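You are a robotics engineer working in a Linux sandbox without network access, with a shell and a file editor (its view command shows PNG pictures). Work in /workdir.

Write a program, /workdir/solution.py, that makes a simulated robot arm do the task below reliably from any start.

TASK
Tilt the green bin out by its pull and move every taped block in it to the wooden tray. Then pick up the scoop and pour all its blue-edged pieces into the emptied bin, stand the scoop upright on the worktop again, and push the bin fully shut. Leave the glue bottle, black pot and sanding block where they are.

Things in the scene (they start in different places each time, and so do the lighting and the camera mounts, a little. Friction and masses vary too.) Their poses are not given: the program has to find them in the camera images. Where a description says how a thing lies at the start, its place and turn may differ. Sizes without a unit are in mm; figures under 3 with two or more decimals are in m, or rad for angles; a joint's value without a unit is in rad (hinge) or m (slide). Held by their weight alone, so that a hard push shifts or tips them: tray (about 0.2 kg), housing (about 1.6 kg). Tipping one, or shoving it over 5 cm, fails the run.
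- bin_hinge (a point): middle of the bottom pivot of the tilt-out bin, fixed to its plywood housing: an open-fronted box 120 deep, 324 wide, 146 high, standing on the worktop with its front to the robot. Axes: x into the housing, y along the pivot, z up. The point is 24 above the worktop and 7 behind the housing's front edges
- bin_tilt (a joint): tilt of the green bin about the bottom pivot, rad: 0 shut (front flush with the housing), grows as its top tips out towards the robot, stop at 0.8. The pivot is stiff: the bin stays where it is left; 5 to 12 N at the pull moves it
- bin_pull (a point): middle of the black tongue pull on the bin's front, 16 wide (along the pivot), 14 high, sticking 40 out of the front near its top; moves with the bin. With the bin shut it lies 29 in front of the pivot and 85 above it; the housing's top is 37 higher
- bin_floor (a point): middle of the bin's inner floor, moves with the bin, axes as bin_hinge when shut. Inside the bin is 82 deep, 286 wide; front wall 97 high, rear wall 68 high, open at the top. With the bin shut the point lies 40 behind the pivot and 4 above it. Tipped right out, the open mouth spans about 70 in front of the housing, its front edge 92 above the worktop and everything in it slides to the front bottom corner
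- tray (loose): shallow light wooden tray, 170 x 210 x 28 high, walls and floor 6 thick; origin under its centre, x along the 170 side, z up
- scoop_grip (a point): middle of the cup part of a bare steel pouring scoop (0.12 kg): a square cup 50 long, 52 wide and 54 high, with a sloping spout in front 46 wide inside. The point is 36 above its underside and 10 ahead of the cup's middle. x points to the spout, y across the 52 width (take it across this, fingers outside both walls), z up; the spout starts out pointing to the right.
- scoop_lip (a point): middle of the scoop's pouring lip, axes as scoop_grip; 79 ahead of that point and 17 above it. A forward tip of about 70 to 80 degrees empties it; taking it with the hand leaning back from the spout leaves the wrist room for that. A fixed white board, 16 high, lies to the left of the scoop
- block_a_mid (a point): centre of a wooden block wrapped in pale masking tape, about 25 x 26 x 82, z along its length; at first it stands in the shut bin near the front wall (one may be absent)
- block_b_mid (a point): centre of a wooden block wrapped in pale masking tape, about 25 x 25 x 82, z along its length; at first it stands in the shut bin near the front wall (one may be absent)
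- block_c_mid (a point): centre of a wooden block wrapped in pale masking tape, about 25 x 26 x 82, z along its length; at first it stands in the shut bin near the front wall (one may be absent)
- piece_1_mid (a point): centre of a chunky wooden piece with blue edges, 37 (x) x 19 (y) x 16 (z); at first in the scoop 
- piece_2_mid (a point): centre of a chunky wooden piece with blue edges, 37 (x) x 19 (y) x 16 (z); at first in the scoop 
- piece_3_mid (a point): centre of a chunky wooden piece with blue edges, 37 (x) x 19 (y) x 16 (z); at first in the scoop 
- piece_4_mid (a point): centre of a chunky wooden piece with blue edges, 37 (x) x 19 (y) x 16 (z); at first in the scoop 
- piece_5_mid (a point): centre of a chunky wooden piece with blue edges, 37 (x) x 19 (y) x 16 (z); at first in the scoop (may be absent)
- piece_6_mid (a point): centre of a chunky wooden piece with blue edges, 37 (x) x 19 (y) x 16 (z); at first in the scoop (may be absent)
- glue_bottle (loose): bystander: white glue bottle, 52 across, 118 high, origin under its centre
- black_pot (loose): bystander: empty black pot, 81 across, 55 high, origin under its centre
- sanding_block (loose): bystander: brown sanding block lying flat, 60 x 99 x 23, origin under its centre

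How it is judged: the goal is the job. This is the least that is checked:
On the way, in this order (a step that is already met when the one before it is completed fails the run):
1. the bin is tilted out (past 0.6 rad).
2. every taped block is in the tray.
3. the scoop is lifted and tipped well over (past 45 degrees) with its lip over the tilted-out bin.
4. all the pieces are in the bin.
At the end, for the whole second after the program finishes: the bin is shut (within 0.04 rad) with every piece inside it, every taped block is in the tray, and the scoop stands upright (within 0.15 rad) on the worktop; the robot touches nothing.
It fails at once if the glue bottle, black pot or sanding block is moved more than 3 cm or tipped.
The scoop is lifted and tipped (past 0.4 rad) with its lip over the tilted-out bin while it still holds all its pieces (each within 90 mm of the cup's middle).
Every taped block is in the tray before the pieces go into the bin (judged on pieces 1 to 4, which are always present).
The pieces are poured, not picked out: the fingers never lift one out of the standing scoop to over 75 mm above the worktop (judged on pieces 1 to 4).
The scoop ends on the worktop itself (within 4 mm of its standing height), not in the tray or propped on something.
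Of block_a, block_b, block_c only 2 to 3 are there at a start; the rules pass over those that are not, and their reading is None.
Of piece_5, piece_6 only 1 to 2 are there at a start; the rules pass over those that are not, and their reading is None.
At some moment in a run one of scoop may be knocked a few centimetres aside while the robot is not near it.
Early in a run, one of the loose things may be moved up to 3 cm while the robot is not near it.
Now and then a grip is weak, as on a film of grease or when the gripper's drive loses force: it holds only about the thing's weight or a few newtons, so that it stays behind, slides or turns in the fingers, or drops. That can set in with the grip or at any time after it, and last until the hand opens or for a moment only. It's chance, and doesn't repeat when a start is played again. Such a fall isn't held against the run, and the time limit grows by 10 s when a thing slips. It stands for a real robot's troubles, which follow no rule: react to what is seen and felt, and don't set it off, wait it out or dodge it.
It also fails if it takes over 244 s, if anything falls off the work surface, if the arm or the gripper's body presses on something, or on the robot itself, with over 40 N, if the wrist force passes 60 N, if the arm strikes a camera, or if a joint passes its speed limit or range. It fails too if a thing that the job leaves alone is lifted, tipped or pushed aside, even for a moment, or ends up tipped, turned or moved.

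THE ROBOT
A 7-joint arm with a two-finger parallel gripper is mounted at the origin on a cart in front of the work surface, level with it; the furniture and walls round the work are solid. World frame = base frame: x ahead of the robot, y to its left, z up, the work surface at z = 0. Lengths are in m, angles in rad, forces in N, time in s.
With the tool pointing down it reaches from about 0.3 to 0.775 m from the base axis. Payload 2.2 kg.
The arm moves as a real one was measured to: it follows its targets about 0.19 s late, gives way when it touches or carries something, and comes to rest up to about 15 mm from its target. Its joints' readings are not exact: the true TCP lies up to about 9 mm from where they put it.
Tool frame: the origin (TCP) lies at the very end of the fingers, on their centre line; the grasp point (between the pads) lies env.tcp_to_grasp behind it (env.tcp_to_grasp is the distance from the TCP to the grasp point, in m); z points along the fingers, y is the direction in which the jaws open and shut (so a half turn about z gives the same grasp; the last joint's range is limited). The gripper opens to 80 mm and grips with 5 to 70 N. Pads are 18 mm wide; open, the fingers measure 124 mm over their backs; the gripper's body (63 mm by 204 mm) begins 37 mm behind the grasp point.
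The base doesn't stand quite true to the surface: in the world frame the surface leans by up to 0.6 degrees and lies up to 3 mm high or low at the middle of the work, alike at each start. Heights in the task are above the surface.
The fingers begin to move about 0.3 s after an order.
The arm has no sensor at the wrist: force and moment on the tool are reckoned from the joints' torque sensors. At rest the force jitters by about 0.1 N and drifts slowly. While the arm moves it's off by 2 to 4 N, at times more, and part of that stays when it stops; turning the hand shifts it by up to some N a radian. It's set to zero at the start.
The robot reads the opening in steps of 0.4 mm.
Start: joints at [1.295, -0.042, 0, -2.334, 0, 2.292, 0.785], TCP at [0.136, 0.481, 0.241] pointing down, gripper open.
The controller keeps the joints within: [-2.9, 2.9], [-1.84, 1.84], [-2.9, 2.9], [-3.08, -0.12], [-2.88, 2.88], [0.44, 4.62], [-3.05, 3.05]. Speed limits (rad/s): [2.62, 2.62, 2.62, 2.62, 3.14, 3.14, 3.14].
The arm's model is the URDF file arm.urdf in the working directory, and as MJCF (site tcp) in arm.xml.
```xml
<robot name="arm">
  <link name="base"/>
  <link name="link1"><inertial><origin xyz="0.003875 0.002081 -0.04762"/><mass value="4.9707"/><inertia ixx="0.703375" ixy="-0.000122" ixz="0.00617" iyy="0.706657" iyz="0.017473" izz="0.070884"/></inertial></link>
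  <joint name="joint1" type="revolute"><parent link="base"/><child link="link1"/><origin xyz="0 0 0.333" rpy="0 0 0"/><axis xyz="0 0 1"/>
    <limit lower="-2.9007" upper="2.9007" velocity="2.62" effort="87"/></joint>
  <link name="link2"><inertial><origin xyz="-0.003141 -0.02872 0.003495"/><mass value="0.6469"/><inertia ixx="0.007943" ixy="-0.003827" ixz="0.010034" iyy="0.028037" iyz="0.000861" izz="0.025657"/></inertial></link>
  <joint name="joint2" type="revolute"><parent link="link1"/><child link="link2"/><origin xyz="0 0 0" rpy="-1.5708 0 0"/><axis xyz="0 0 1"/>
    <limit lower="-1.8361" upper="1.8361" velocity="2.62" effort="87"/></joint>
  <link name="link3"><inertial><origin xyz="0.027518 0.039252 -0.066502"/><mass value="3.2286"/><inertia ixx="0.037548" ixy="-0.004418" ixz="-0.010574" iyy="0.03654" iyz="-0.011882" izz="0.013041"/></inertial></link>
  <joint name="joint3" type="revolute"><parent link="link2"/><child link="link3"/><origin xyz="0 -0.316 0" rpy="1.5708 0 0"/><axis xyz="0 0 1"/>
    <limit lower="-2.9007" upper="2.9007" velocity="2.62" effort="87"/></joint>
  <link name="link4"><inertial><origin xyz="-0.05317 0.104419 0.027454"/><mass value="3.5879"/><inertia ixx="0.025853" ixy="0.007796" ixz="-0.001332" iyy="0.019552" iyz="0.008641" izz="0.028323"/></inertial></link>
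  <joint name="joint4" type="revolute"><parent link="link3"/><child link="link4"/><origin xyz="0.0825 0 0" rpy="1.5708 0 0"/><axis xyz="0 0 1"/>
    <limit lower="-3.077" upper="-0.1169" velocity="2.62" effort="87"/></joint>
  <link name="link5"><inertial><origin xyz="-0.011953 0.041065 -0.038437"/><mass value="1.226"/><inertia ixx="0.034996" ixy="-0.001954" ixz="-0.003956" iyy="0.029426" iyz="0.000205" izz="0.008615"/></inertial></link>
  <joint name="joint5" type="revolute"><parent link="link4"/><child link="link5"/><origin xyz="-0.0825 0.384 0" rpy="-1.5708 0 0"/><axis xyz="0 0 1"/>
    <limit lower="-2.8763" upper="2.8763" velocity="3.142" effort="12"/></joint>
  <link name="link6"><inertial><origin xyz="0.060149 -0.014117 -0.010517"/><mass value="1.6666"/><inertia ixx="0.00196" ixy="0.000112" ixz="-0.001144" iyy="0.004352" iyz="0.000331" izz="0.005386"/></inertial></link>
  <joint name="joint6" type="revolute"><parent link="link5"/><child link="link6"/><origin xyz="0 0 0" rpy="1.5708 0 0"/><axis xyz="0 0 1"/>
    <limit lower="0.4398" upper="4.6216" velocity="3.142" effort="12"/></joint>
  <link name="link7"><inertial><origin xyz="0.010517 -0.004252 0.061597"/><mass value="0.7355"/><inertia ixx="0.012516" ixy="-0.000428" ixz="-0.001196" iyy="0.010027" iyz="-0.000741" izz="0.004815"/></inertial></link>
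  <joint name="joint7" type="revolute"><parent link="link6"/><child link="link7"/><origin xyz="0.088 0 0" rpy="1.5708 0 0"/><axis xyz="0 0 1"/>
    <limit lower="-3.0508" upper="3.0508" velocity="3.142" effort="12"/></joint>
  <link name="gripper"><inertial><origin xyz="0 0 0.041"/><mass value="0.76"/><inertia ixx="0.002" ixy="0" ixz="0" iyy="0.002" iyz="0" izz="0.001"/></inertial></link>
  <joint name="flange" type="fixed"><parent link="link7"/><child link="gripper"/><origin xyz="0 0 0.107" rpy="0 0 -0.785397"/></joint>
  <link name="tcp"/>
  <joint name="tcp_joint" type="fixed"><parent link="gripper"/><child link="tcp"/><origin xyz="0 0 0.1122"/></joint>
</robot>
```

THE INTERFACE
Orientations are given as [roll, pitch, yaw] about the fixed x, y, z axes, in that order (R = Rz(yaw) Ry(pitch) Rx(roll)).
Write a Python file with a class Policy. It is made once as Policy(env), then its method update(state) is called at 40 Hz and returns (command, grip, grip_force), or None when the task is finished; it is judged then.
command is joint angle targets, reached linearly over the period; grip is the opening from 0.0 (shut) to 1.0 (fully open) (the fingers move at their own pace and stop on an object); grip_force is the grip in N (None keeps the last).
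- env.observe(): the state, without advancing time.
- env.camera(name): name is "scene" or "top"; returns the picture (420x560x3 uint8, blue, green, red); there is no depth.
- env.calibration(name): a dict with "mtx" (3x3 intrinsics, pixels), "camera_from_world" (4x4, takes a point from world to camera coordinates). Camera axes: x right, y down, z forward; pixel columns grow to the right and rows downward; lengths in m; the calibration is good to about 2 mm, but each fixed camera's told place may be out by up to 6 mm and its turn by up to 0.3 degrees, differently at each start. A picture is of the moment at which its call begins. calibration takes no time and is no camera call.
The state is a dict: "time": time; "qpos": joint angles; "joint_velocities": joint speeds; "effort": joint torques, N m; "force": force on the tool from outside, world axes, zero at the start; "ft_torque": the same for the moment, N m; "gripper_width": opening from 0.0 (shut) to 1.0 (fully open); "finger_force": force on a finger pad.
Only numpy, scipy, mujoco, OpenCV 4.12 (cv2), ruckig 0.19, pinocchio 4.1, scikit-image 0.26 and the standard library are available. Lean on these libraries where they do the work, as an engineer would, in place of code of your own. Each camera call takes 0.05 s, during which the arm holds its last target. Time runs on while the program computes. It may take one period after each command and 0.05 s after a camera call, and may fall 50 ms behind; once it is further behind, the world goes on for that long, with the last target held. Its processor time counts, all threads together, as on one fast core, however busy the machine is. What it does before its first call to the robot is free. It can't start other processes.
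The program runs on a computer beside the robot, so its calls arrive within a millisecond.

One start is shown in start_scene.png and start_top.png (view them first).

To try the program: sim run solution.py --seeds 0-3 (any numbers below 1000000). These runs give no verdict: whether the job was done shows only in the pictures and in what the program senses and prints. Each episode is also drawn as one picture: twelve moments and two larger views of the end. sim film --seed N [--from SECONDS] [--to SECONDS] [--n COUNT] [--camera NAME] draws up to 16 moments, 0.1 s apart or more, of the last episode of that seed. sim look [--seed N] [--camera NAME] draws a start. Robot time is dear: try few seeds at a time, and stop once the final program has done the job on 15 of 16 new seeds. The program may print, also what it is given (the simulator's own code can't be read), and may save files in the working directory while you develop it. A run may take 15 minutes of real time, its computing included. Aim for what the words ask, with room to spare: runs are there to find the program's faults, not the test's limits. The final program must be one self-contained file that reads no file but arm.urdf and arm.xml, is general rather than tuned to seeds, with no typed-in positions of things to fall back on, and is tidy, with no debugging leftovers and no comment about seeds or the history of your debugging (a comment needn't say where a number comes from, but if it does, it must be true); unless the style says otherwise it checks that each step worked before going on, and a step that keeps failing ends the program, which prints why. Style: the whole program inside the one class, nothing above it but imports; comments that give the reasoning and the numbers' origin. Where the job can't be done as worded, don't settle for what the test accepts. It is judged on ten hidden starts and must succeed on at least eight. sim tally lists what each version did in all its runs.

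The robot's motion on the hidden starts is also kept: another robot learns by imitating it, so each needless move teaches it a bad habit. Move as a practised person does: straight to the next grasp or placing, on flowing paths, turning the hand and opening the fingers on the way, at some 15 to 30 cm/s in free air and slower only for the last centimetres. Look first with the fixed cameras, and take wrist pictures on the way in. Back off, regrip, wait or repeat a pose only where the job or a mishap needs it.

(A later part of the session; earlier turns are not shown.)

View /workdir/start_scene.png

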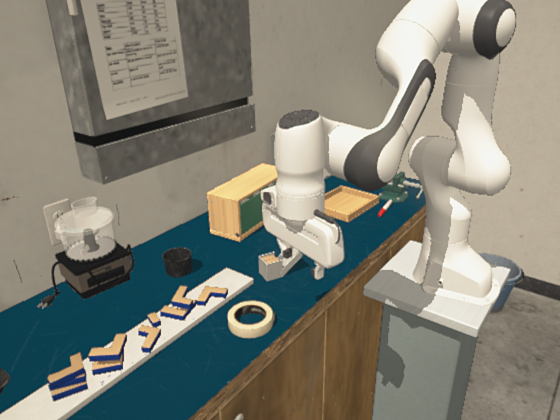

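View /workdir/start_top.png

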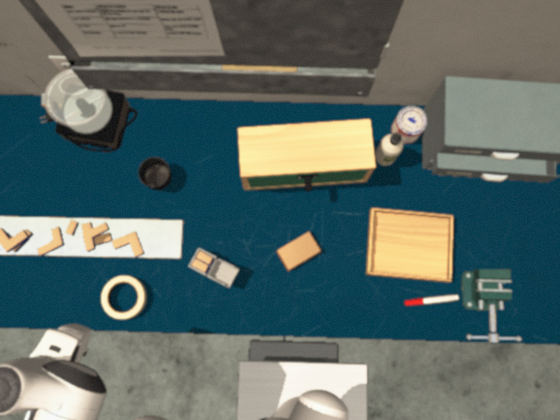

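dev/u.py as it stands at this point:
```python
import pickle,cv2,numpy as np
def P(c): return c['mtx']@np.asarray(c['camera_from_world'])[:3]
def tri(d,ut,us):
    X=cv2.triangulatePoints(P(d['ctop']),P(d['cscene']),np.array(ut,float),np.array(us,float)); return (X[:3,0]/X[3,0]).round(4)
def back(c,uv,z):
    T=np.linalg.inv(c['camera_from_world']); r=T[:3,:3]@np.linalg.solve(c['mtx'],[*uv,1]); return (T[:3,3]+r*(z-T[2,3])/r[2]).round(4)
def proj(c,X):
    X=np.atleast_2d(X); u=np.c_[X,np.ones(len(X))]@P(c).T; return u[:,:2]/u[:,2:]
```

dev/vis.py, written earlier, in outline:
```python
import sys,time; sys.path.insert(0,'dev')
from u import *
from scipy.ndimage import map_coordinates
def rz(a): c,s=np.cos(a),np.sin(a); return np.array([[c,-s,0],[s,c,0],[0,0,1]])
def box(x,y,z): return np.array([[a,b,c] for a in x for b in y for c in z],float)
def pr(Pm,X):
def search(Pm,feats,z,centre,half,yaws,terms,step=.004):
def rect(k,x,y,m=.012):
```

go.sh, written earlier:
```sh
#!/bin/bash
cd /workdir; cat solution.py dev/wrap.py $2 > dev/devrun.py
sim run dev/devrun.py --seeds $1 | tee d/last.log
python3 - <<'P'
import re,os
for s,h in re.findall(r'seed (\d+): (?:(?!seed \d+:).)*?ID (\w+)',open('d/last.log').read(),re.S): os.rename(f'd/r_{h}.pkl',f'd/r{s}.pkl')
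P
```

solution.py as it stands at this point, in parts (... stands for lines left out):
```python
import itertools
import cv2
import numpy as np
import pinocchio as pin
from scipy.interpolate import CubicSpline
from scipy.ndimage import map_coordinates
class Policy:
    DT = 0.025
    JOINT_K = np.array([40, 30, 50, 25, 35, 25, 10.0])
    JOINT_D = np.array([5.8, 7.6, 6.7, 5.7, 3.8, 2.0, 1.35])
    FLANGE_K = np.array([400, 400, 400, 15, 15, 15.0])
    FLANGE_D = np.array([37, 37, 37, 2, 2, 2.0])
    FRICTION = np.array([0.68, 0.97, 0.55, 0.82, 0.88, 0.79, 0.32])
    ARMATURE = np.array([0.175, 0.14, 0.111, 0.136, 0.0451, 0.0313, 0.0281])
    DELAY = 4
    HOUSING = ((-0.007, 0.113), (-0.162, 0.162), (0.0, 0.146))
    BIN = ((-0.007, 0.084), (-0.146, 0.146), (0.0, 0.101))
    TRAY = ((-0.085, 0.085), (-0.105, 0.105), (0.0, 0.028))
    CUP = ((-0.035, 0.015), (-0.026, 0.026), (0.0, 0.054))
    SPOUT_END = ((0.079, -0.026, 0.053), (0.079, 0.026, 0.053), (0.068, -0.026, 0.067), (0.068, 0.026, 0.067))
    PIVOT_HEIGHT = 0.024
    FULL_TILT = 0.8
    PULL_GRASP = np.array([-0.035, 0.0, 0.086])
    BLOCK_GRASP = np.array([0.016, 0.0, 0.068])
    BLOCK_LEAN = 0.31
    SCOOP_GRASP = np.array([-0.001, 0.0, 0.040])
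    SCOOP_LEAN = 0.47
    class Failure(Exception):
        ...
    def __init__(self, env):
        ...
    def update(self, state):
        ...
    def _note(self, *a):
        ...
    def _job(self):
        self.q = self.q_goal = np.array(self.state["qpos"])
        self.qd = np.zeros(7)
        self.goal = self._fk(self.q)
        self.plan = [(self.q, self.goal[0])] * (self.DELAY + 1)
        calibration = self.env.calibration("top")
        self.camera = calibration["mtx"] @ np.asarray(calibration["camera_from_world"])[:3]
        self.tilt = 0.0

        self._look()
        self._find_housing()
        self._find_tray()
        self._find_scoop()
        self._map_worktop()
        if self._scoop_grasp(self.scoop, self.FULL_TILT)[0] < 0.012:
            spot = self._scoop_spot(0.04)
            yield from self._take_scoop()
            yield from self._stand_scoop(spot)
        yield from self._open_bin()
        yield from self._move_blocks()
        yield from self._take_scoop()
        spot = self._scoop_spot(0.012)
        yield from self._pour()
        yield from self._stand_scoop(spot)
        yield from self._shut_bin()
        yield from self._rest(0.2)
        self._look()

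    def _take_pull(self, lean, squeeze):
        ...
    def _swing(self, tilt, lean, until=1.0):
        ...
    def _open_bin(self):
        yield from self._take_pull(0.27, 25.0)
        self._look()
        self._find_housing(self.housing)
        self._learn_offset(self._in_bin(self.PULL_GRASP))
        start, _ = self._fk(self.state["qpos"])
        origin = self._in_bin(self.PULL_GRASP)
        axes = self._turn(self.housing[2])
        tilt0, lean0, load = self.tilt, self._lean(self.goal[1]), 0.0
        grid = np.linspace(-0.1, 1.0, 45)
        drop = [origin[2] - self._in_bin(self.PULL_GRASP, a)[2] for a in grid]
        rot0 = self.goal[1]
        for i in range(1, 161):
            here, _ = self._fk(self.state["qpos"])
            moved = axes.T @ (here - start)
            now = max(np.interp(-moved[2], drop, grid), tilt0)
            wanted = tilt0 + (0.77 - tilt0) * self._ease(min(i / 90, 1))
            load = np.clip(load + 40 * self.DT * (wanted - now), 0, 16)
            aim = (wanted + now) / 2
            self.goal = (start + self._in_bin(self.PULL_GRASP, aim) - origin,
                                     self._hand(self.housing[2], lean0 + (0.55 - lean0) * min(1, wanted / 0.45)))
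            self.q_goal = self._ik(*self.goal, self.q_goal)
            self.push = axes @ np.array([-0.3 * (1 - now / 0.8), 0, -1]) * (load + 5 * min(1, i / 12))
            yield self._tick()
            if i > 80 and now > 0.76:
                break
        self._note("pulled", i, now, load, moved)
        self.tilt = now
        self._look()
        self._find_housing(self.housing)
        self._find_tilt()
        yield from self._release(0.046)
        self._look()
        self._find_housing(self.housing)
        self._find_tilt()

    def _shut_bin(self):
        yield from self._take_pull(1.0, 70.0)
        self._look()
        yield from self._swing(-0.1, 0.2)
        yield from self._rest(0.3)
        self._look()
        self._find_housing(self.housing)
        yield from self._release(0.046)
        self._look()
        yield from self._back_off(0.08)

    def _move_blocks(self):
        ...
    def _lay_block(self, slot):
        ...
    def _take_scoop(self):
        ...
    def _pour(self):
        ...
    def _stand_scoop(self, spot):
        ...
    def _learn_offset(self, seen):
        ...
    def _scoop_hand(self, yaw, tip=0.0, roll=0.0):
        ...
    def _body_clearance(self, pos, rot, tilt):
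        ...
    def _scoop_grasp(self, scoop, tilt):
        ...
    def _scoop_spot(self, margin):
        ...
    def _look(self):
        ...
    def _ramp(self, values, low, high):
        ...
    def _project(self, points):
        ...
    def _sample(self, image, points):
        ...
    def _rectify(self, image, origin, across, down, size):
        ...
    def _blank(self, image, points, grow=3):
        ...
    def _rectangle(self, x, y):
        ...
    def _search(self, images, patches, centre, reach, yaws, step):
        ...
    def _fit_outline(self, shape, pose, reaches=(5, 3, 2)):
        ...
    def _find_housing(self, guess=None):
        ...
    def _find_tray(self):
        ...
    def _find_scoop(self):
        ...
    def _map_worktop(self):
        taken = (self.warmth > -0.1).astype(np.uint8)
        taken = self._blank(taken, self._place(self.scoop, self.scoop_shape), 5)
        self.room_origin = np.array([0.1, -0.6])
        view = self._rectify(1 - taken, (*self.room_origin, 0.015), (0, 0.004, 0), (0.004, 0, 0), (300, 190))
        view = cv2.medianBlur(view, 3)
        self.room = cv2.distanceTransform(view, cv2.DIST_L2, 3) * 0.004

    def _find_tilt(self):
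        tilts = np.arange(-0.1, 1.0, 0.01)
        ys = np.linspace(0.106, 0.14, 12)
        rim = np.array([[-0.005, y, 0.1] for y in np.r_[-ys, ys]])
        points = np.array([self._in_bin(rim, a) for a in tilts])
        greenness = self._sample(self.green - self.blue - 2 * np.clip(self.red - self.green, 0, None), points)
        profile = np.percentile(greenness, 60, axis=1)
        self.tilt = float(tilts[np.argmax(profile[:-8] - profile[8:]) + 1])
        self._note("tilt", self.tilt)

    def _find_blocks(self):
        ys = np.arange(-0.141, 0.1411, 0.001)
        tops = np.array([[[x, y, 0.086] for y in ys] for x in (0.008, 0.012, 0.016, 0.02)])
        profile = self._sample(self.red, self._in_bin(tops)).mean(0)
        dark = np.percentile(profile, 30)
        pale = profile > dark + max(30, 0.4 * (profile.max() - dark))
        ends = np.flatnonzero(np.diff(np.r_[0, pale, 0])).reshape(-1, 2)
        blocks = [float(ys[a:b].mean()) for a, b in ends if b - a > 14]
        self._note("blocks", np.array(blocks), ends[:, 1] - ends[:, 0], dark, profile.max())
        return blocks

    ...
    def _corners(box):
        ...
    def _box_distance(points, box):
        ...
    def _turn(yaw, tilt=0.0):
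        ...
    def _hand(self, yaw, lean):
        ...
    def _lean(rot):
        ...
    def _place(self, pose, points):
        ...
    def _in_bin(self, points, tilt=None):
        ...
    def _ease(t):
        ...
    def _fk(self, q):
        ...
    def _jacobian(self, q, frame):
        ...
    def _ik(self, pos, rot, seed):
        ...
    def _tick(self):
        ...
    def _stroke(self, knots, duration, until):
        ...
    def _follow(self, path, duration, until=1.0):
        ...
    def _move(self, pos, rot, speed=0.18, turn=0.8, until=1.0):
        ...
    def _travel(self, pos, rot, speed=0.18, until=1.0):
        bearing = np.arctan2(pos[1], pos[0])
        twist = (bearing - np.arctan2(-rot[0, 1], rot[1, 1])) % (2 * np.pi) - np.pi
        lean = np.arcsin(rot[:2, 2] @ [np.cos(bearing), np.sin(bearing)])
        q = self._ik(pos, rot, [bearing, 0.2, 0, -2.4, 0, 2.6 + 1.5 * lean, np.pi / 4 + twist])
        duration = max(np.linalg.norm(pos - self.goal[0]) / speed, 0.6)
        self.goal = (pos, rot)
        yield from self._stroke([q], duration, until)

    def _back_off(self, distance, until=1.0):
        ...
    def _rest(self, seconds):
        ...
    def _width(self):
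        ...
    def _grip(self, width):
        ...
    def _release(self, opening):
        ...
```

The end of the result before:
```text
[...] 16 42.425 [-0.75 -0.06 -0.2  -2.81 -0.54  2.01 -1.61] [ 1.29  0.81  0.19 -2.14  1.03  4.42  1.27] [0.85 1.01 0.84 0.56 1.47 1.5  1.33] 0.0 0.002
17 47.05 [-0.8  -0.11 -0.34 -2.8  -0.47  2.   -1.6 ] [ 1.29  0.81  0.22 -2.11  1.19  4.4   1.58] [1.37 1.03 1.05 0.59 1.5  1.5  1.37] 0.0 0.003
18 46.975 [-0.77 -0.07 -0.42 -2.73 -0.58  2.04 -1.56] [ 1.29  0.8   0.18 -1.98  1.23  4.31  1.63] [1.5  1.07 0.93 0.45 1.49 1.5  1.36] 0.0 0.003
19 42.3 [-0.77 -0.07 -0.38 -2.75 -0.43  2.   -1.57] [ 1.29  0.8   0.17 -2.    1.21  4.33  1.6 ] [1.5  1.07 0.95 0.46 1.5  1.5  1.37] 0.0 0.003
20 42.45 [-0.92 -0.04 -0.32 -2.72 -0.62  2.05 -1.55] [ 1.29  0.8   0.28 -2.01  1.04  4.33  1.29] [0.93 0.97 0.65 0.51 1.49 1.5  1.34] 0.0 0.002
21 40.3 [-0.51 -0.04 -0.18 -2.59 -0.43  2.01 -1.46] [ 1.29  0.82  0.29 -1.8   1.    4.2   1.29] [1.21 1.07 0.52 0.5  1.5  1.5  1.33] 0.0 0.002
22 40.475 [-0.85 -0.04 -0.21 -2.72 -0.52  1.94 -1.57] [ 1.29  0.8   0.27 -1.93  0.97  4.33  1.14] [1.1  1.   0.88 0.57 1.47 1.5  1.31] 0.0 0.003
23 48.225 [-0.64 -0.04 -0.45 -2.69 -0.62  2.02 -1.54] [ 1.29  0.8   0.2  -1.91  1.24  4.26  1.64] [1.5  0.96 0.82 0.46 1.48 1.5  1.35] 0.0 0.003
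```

```bash
cd /workdir; python3 - <<'E'
s=open('solution.py').read()
s=s.replace('''        duration = max(np.linalg.norm(pos - self.goal[0]) / speed, 0.6)
        self.goal = (pos, rot)
        yield from self._stroke([q], duration, until)
''','''        knots = []
        for s in (0.25, 0.5, 0.75):
            knot = self.q_goal + s * (q - self.q_goal)
            for _ in range(3):
                miss = self.goal[0] + s * (pos - self.goal[0]) - self._fk(knot)[0]
                knot[:4] += np.linalg.pinv(self._jacobian(knot, self.tcp)[:3, :4]) @ miss
            knots.append(knot)
        duration = max(np.linalg.norm(pos - self.goal[0]) / speed, 0.6)
        self.goal = (pos, rot)
        yield from self._stroke(knots + [q], duration, until)
''')
open('solution.py','w').write(s)
E
cat > dev/an.py <<'E'
import sys; sys.path.insert(0,'dev')
from u import *
np.set_printoptions(precision=1,suppress=True,linewidth=200)
sd=sys.argv[1]; d=pickle.load(open(f'd/r{sd}.pkl','rb')); L=d['log']
if len(sys.argv)>2:
    a,b=map(float,sys.argv[2:4]); k=int(sys.argv[4]) if len(sys.argv)>4 else 4
    for l in [l for l in L if a<=l['time']<=b][::k]: print('%.2f'%l['time'],l['pm']*1000,(l['pm']-l['p'])*1000,'F',l['force'],'M',np.round(l['ft_torque'],2)*10,'push',l['push'],'w %.1f ff %.1f'%(l['gripper_width']*80,l['finger_force']),int(l['y']),l['who'][:2])
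    sys.exit()
print('\n'.join(d['notes']))
t=np.array([l['time'] for l in L]); e=np.array([l['pm']-l['p'] for l in L])*1000; F=np.array([l['force'] for l in L]); pm=np.array([l['pm'] for l in L])
print('gaps',[(round(t[i],1),round(g,2)) for i,g in enumerate(np.diff(t)) if g>.09])
img=np.full((600,1800,3),255,np.uint8)
def pl(y,base,col,sc): cv2.polylines(img,[np.c_[t*1800/t[-1],base-y*sc].astype(np.int32)],False,col)
for s in range(0,int(t[-1]),2): x=int(s*1800/t[-1]); cv2.line(img,(x,0),(x,600),(230,230,230)); cv2.putText(img,str(s),(x,12),0,.4,(0,0,0))
for b in(50,100,150,250,300,350,590): pl(0*t,b,(200,200,200),1)
for k in range(3):
    c=tuple(int(220*(k==i)) for i in(2,1,0)); pl(e[:,k],100,c,5); pl(F[:,k],300,c,5)
pl(np.r_[0,np.linalg.norm(np.diff(pm,axis=0),axis=1)/np.diff(t)],590,(0,0,0),500); pl(np.array([l['gripper_width'] for l in L]),590,(255,0,255),80); pl(np.array([l['finger_force'] for l in L]),590,(0,150,255),2)
ims=[]
for p in d['pics']:
    v=cv2.resize(p['im'][100:300,160:480] if p['cam']=='top' else p['im'][130:330,130:450],(450,281),interpolation=cv2.INTER_CUBIC); cv2.putText(v,'%.1f %s'%(p['t'],p['who'][:1]),(3,14),0,.5,(0,255,255)); ims.append(v)
while len(ims)%4: ims.append(ims[0]*0)
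cv2.imwrite('d/m.png',np.vstack([img]+[np.hstack(ims[i:i+4]) for i in range(0,len(ims),4)]))
E
dev/go.sh 1; python3 dev/an.py 1
```

View /workdir/d/m.png

```text
seed 1: ran (28.92 s)
  peaks (forces smoothed over 0.04 s; joint_speed as a share of its limit): {'wrist_N': 10.5, 'joint_speed': 0.48}
  printed:
    ID fe096e
seed 1 drawn, picture: /workdir/pics/film_30_1.png
1 run
0.00 housing score 0.946
0.00 housing [0.625 0.046 0.104] 1.000
0.00 tray [ 0.464 -0.264 -0.037] 0.934 1.000
0.00 scoop [ 0.423  0.161 -1.631] 2.491 0.964
3.48 arrive [-0.889  0.88   1.165]
3.77 settled [-0.878  0.883  1.159]
4.25 grip 15.683 25.001 [-0.619 -3.109  1.14 ]
4.25 housing [0.625 0.051 0.072] 0.992
4.25 offset [ 0.923 -9.592  0.   ]
6.33 pulled 81 0.834 4.824 [-0.049  0.001 -0.054]
6.33 housing [0.624 0.051 0.071] 1.000
6.33 tilt -0.090
6.33 release [ 1.611  1.248 -3.723]
6.95 housing [0.624 0.051 0.071] 1.000
6.95 tilt -0.090
6.95 blocks [] [] 250.839 252.000
7.28 scoop grasp 0.077
8.72 scoop [ 0.423  0.161 -1.63 ] 2.368 0.964
9.90 arrive [-0.097  0.586  0.916]
10.25 settled [-0.09   0.588  0.919]
10.65 grip 51.426 39.949 [-0.085  0.578  0.922]
10.65 spot [ 0.363  0.171 -1.499]
19.02 release [2.069 1.264 3.648]
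22.60 arrive [-0.738  0.764  0.347]
22.90 settled [-0.719  0.763  0.315]
23.45 grip 2.553 0.000 [-0.718  0.762  0.316]
25.82 housing [0.624 0.051 0.072] 0.845
25.82 release [-1.57  -0.042  1.013]
gaps []
```

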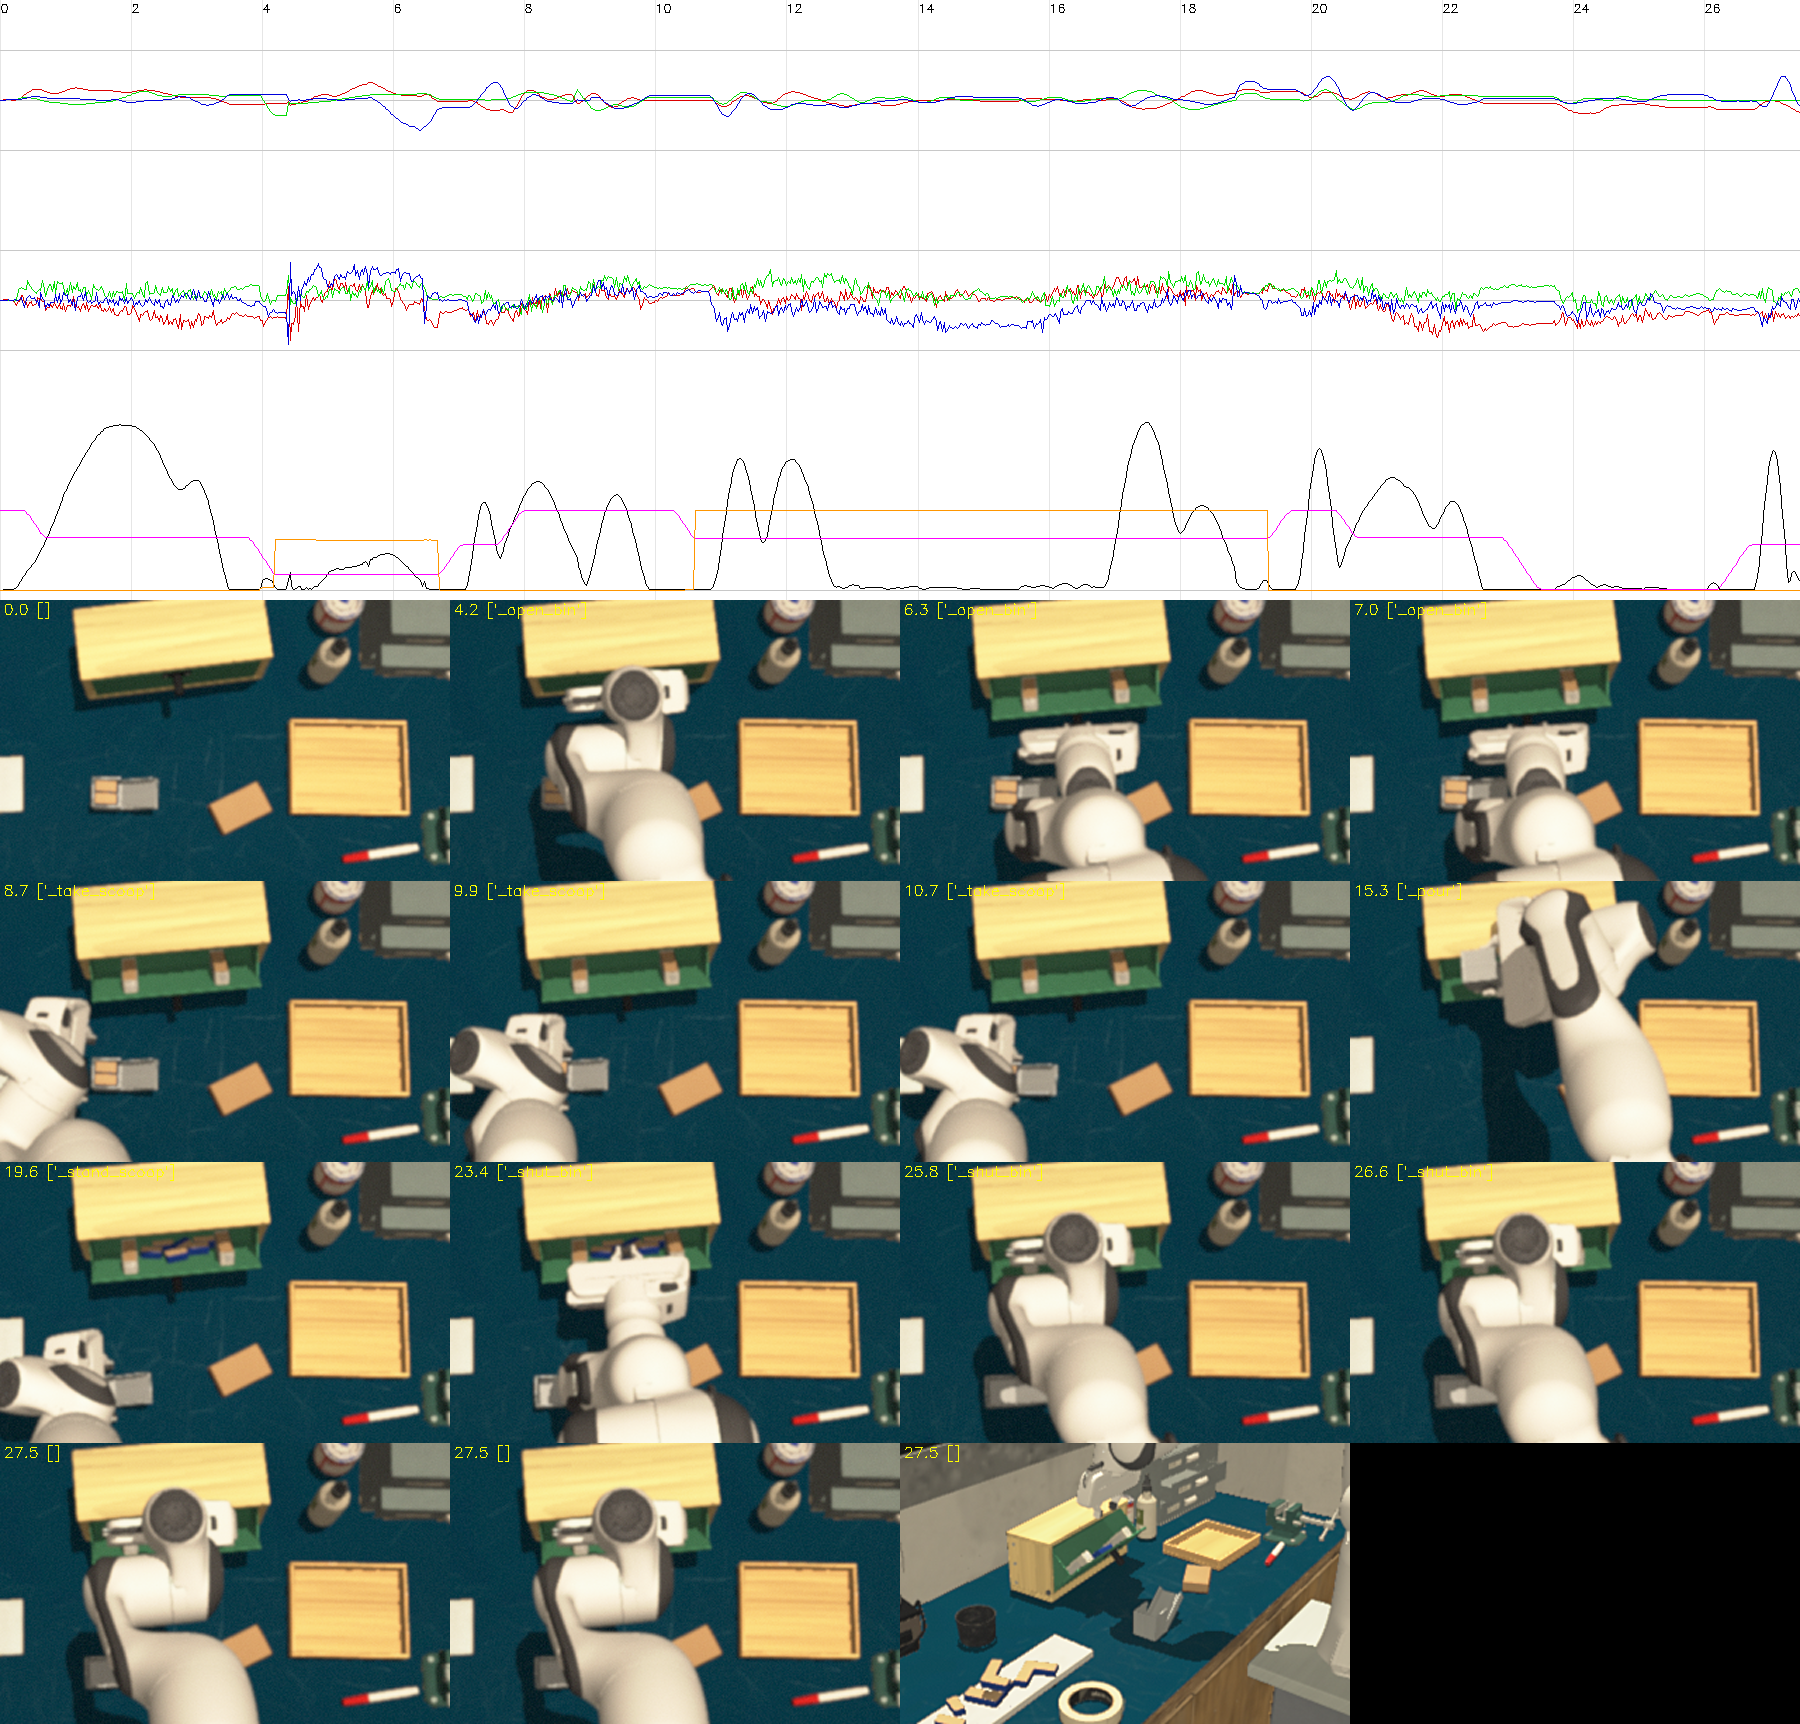

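```bash
cd /workdir; python3 - <<'E'
import sys; sys.path.insert(0,'dev')
from vis import *
np.set_printoptions(precision=0,suppress=True,linewidth=220)
import pinocchio as pin
d=pickle.load(open('d/r1.pkl','rb')); e=pickle.load(open('d/e_e7cc64.pkl','rb'))
S=[(d['pics'][i]['im'],d['ctop'],d['pics'][2 if i else 1]['housing']) for i in (0,3,8)]+[(e['pics'][-1]['top'],e['ctop'],np.array([.561,.052,-.139]))]
out=[]
for im,c,h in S:
    R=rz(h[2]); o=np.array([h[0],h[1],.095])+R@[.04,.18,0]; st=.0004
    H=P(c)@np.array([[*(-R[:,1]*st),0],[*(-R[:,0]*st),0],[*o,1]]).T
    v=cv2.warpPerspective(im,H,(900,400),flags=cv2.INTER_CUBIC|cv2.WARP_INVERSE_MAP); out.append(v)
    print(v[60:340:6,110:150].mean(1).T)
cv2.imwrite('d/m.png',np.vstack([np.hstack(out[:2]),np.hstack(out[2:])]))
E
```

View /workdir/d/m.png

```text
[[141. 143. 144. 135. 114.  82.  57.  43.  41.  39.  38.  37.  38.  38.  39.  37.  40.  52.  57.  54.  47.  40.  38.  38.  39.  40.  44.  59.  68.  71.  73.  73.  72.  71.  74.  74.  73.  73.  72.  73.  72.  74.  74.
   73.  73.  72.  72.]
 [225. 228. 229. 220. 185. 132.  87.  65.  59.  56.  55.  56.  56.  57.  56.  54.  61.  81.  90.  81.  58.  37.  30.  30.  30.  31.  35.  47.  55.  58.  58.  58.  58.  56.  59.  60.  58.  59.  57.  58.  58.  60.  60.
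   59.  58.  58.  58.]
 [250. 250. 252. 250. 226. 158.  88.  46.  36.  34.  33.  34.  33.  33.  33.  33.  50.  85. 104.  95.  62.  25.   4.   3.   3.   6.   6.   8.   7.   9.   8.   9.  10.   4.   8.  10.   9.   8.   6.  10.   8.   9.  11.
   10.   7.   9.   9.]]
[[136. 137. 140. 140. 130. 103.  72.  54.  47.  46.  47.  48.  49.  47.  47.  48.  45.  44.  45.  42.  47.  57.  68.  77.  78.  79.  79.  80.  80.  79.  79.  81.  79.  80.  81.  84.  87.  77.  59.  42.  38.  37.  36.
   38.  38.  39.  38.]
 [221. 221. 223. 225. 212. 169. 116.  81.  69.  69.  70.  71.  70.  70.  70.  70.  67.  65.  65.  64.  69.  84. 103. 115. 118. 118. 118. 119. 119. 118. 119. 120. 121. 121. 122. 127. 130. 114.  81.  47.  29.  28.  28.
   30.  31.  32.  29.]
 [247. 247. 249. 250. 246. 209. 138.  74.  44.  39.  41.  42.  42.  41.  43.  41.  40.  37.  39.  37.  40.  50.  60.  68.  70.  70.  70.  71.  70.  70.  70.  71.  71.  72.  72.  75.  77.  66.  44.  20.   5.   4.   3.
    6.   5.   8.   5.]]
[[137. 138. 140. 142. 131. 106.  73.  52.  47.  48.  49.  49.  47.  48.  49.  48.  47.  45.  44.  45.  48.  56.  69.  77.  80.  81.  81.  79.  81.  81.  81.  81.  80.  80.  82.  86.  87.  76.  58.  43.  38.  37.  38.
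   38.  39.  38.  38.]
 [222. 223. 225. 227. 214. 172. 117.  80.  70.  71.  71.  70.  70.  72.  73.  70.  70.  68.  64.  65.  70.  84. 104. 116. 119. 120. 121. 120. 120. 120. 121. 122. 122. 122. 123. 128. 130. 114.  81.  46.  30.  28.  29.
   31.  31.  29.  31.]
 [248. 248. 249. 251. 247. 212. 139.  74.  43.  40.  42.  42.  40.  41.  44.  41.  42.  40.  37.  39.  43.  50.  61.  68.  70.  71.  72.  71.  72.  71.  72.  73.  72.  72.  73.  76.  77.  66.  45.  20.   5.   4.   5.
    6.   5.   3.   5.]]
[[164. 164. 166. 166. 165. 166. 157. 132.  96.  61.  47.  49.  61.  77.  76.  62.  47.  45.  55.  61.  63.  67.  71.  75.  74.  75.  74.  74.  74.  74.  74.  76.  75.  75.  74.  75.  73.  74.  74.  74.  75.  74.  75.
   74.  73.  75.  78.]
 [234. 235. 236. 236. 235. 236. 231. 200. 144.  90.  65.  67.  85. 106. 108.  87.  65.  63.  76.  80.  69.  57.  56.  58.  59.  58.  58.  58.  58.  58.  57.  59.  58.  58.  58.  59.  58.  58.  57.  58.  59.  58.  59.
   58.  56.  59.  61.]
 [253. 253. 253. 253. 253. 254. 254. 240. 179.  96.  47.  38.  49.  61.  62.  49.  39.  57.  83.  89.  67.  32.  12.  12.   8.   9.   9.   8.   6.   6.   8.  11.   9.   9.   6.  10.   9.   7.   8.   7.  11.   9.   9.
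    9.   6.  14.  19.]]
```

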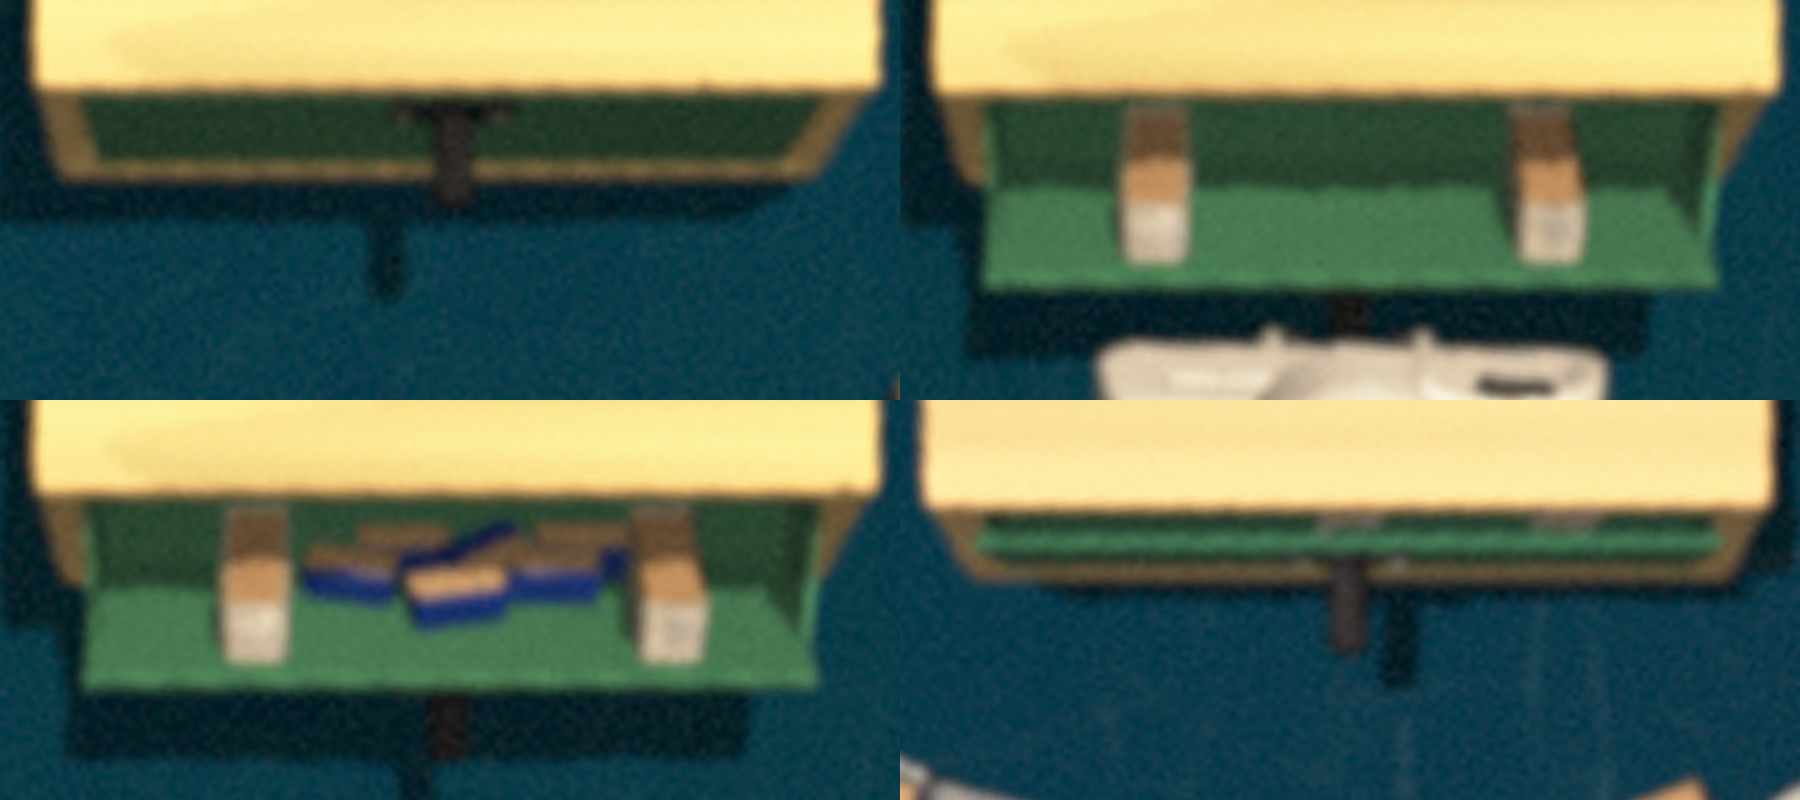

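```bash
cd /workdir; python3 - <<'E'
s=open('solution.py').read()
def between(a,b,new):
    global s
    i=s.index(a);j=s.index(b,i); s=s[:i]+new+s[j:]
between('    def _find_tilt(','    def _find_blocks','''    def _edge_tilt(self, image, points, tilts):
        profile = np.median(self._sample(image, np.array([self._in_bin(points, a) for a in tilts])), axis=1)
        fall = profile[:-6] - profile[6:]
        peak = np.clip(fall - 0.6 * fall.max(), 0, None)
        return float(peak @ tilts[3:-3] / (peak.sum() + 1e-9))

    def _find_tilt(self):
        ys = np.linspace(0.108, 0.138, 12)
        rim = np.array([[-0.005, y, 0.099] for y in np.r_[-ys, ys]])
        green = np.clip(self.green - np.maximum(self.blue, self.red), -15, 15)
        self.tilt = self._edge_tilt(green, rim, np.arange(0.05, 1.0, 0.01))
        self._note("tilt", self.tilt)

    def _pull_tilt(self):
        tip = np.array([[-0.049, y, 0.078] for y in np.linspace(-0.004, 0.004, 5)])
        tilt = self._edge_tilt(np.minimum(self.red - self.blue, 0), tip, np.arange(-0.15, 0.45, 0.01))
        self._note("pull tilt", tilt)
        return tilt

''')
s=s.replace("        self._find_housing()\n","        self._find_housing()\n        self._pull_tilt()\n")
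s=s.replace("        yield from self._rest(0.2)\n        self._look()\n","        yield from self._rest(0.1)\n        self._look()\n        self._find_housing(self.housing)\n        self._pull_tilt()\n")
s=s.replace("        yield from self._back_off(0.08)\n","        yield from self._move(self._place(self.housing, [-0.115, 0, 0.16]) + self.offset, self._hand(self.housing[2], 0.4), speed=0.12)\n")
s=s.replace("rot0 = self.goal[1]\n        for i","aimed = self.goal[0]\n        for i").replace("self.goal = (start + self","self.goal = (aimed + self")
open('solution.py','w').write(s)
E
dev/go.sh 0-1; python3 dev/an.py 1 ; python3 dev/an.py 0
```

View /workdir/d/m.png

```text
seed 0: ran (43.8 s)
  peaks (forces smoothed over 0.04 s; joint_speed as a share of its limit): {'wrist_N': 10.13, 'joint_speed': 0.63}
  printed:
    ID e7cc64
seed 1: ran (42.8 s, 0.1 s of it while the program computed)
  peaks (forces smoothed over 0.04 s; joint_speed as a share of its limit): {'wrist_N': 8.21, 'joint_speed': 0.48}
  printed:
    ID fe096e
seed 0 drawn, picture: /workdir/pics/film_32_0.png
seed 1 drawn, picture: /workdir/pics/film_32_1.png
2 run
0.00 housing score 0.946
0.00 housing [0.625 0.046 0.104] 1.000
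0.00 pull tilt -0.020
0.00 tray [ 0.464 -0.264 -0.037] 0.934 1.000
0.00 scoop [ 0.423  0.161 -1.631] 2.491 0.964
3.48 arrive [-0.889  0.88   1.165]
3.77 settled [-0.878  0.883  1.159]
4.25 grip 15.683 25.001 [-0.619 -3.109  1.14 ]
4.25 housing [0.625 0.051 0.072] 0.992
4.25 offset [ 0.923 -9.592  0.   ]
6.33 pulled 81 0.841 4.319 [-0.048  0.003 -0.055]
6.33 housing [0.625 0.052 0.065] 1.000
6.33 tilt 0.792
6.33 release [ 2.158  0.253 -2.844]
6.95 housing [0.625 0.052 0.065] 1.000
6.95 tilt 0.810
6.95 blocks [-0.08  0.08] [26 26] 70.131 211.296
8.70 arrive [ 3.257 -0.251  5.882]
9.00 settled [ 3.097 -0.233  5.757]
9.32 grip 25.530 14.087 [ 2.992 -1.354  5.702]
12.28 release [1.296 2.207 4.68 ]
12.75 tray [ 0.465 -0.264 -0.038] 0.637 0.624
12.75 scoop [ 0.423  0.161 -1.63 ] 2.491 0.976
12.75 housing [0.622 0.053 0.045] 1.000
12.75 tilt 0.810
12.75 blocks [0.08] [26] 70.968 211.687
15.70 arrive [ 3.421 -1.147  6.926]
16.00 settled [ 3.269 -1.187  6.802]
16.30 grip 25.895 14.779 [ 3.405 -2.384  6.585]
19.55 release [1.813 3.375 4.721]
20.02 tray [ 0.464 -0.263 -0.042] 0.673 0.701
20.02 scoop [ 0.423  0.161 -1.63 ] 2.492 0.976
20.02 housing [0.618 0.052 0.061] 1.000
20.02 tilt 0.811
20.02 blocks [] [] 70.545 73.237
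20.40 scoop grasp 0.014
22.43 scoop [ 0.423  0.159 -1.636] 2.193 0.940
23.60 arrive [ 0.28  -0.235  0.685]
23.95 settled [ 0.247 -0.125  0.69 ]
24.32 grip 53.614 37.984 [ 0.275 -0.122  0.72 ]
24.32 spot [ 0.353  0.189 -1.51 ]
32.80 release [2.211 1.589 5.088]
36.60 arrive [-2.084 -0.053  6.289]
36.90 settled [-2.191 -0.061  6.08 ]
37.38 grip 14.954 69.988 [-2.304  0.872  5.984]
39.75 housing [0.632 0.058 0.033] 0.927
39.75 release [-3.613 -3.473  4.186]
41.25 housing [0.631 0.058 0.031] 1.000
41.25 pull tilt 0.064
gaps []
0.00 housing score 0.914
0.00 housing [ 0.573  0.05  -0.122] 1.000
0.00 pull tilt -0.042
0.00 tray [ 0.464 -0.267  0.088] 0.985 1.000
0.00 scoop [ 0.466  0.263 -2.067] 2.395 0.949
3.27 arrive [-0.692  1.381  0.926]
3.58 settled [-0.67   1.361  0.942]
4.05 grip 15.683 24.978 [-0.647  0.445  0.912]
4.05 housing [ 0.574  0.051 -0.127] 0.947
4.05 offset [-0.078 -0.645  0.   ]
6.12 pulled 81 0.839 5.801 [-0.05   0.001 -0.055]
6.12 housing [ 0.573  0.051 -0.127] 1.000
6.12 tilt 0.822
6.12 release [-0.035  1.803 -3.145]
6.75 housing [ 0.573  0.051 -0.127] 1.000
6.75 tilt 0.823
6.75 blocks [-0.087 -0.001] [26 27] 60.683 216.355
8.50 arrive [ 0.996 -0.35   1.637]
8.80 settled [ 0.994 -0.35   1.661]
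9.12 grip 25.166 12.116 [ 0.974 -0.349  1.65 ]
12.10 release [0.351 1.852 6.636]
12.57 tray [ 0.465 -0.267  0.088] 0.569 0.590
12.57 scoop [ 0.466  0.263 -2.068] 2.392 0.962
12.57 housing [ 0.573  0.051 -0.128] 1.000
12.57 tilt 0.818
12.57 blocks [-0.001] [27] 58.439 207.764
15.25 arrive [ 1.085 -0.874  1.666]
15.55 settled [ 1.031 -0.885  1.628]
15.88 grip 25.530 12.032 [ 0.924 -0.904  1.555]
18.90 release [0.825 2.254 6.231]
19.38 tray [ 0.464 -0.267  0.084] 0.687 0.682
19.38 scoop [ 0.466  0.263 -2.068] 2.393 0.949
19.38 housing [ 0.573  0.051 -0.128] 1.000
19.38 tilt 0.823
19.38 blocks [] [] 58.350 60.270
19.80 scoop grasp 0.019
22.35 scoop [ 0.465  0.263 -2.053] 2.313 0.949
23.52 arrive [-0.561 -0.191  1.212]
23.88 settled [-0.552 -0.186  1.224]
24.25 grip 52.884 39.086 [-0.565 -0.171  1.221]
24.25 spot [ 0.485  0.263 -1.698]
32.95 release [0.802 0.825 4.586]
37.00 arrive [0.22  0.604 0.652]
37.30 settled [0.213 0.605 0.637]
37.77 grip 15.318 69.972 [0.177 1.06  0.603]
40.15 housing [ 0.577  0.051 -0.133] 0.862
40.15 release [-10.495   1.123  -2.45 ]
42.35 housing [ 0.577  0.051 -0.134] 1.000
42.35 pull tilt -0.042
gaps []
```

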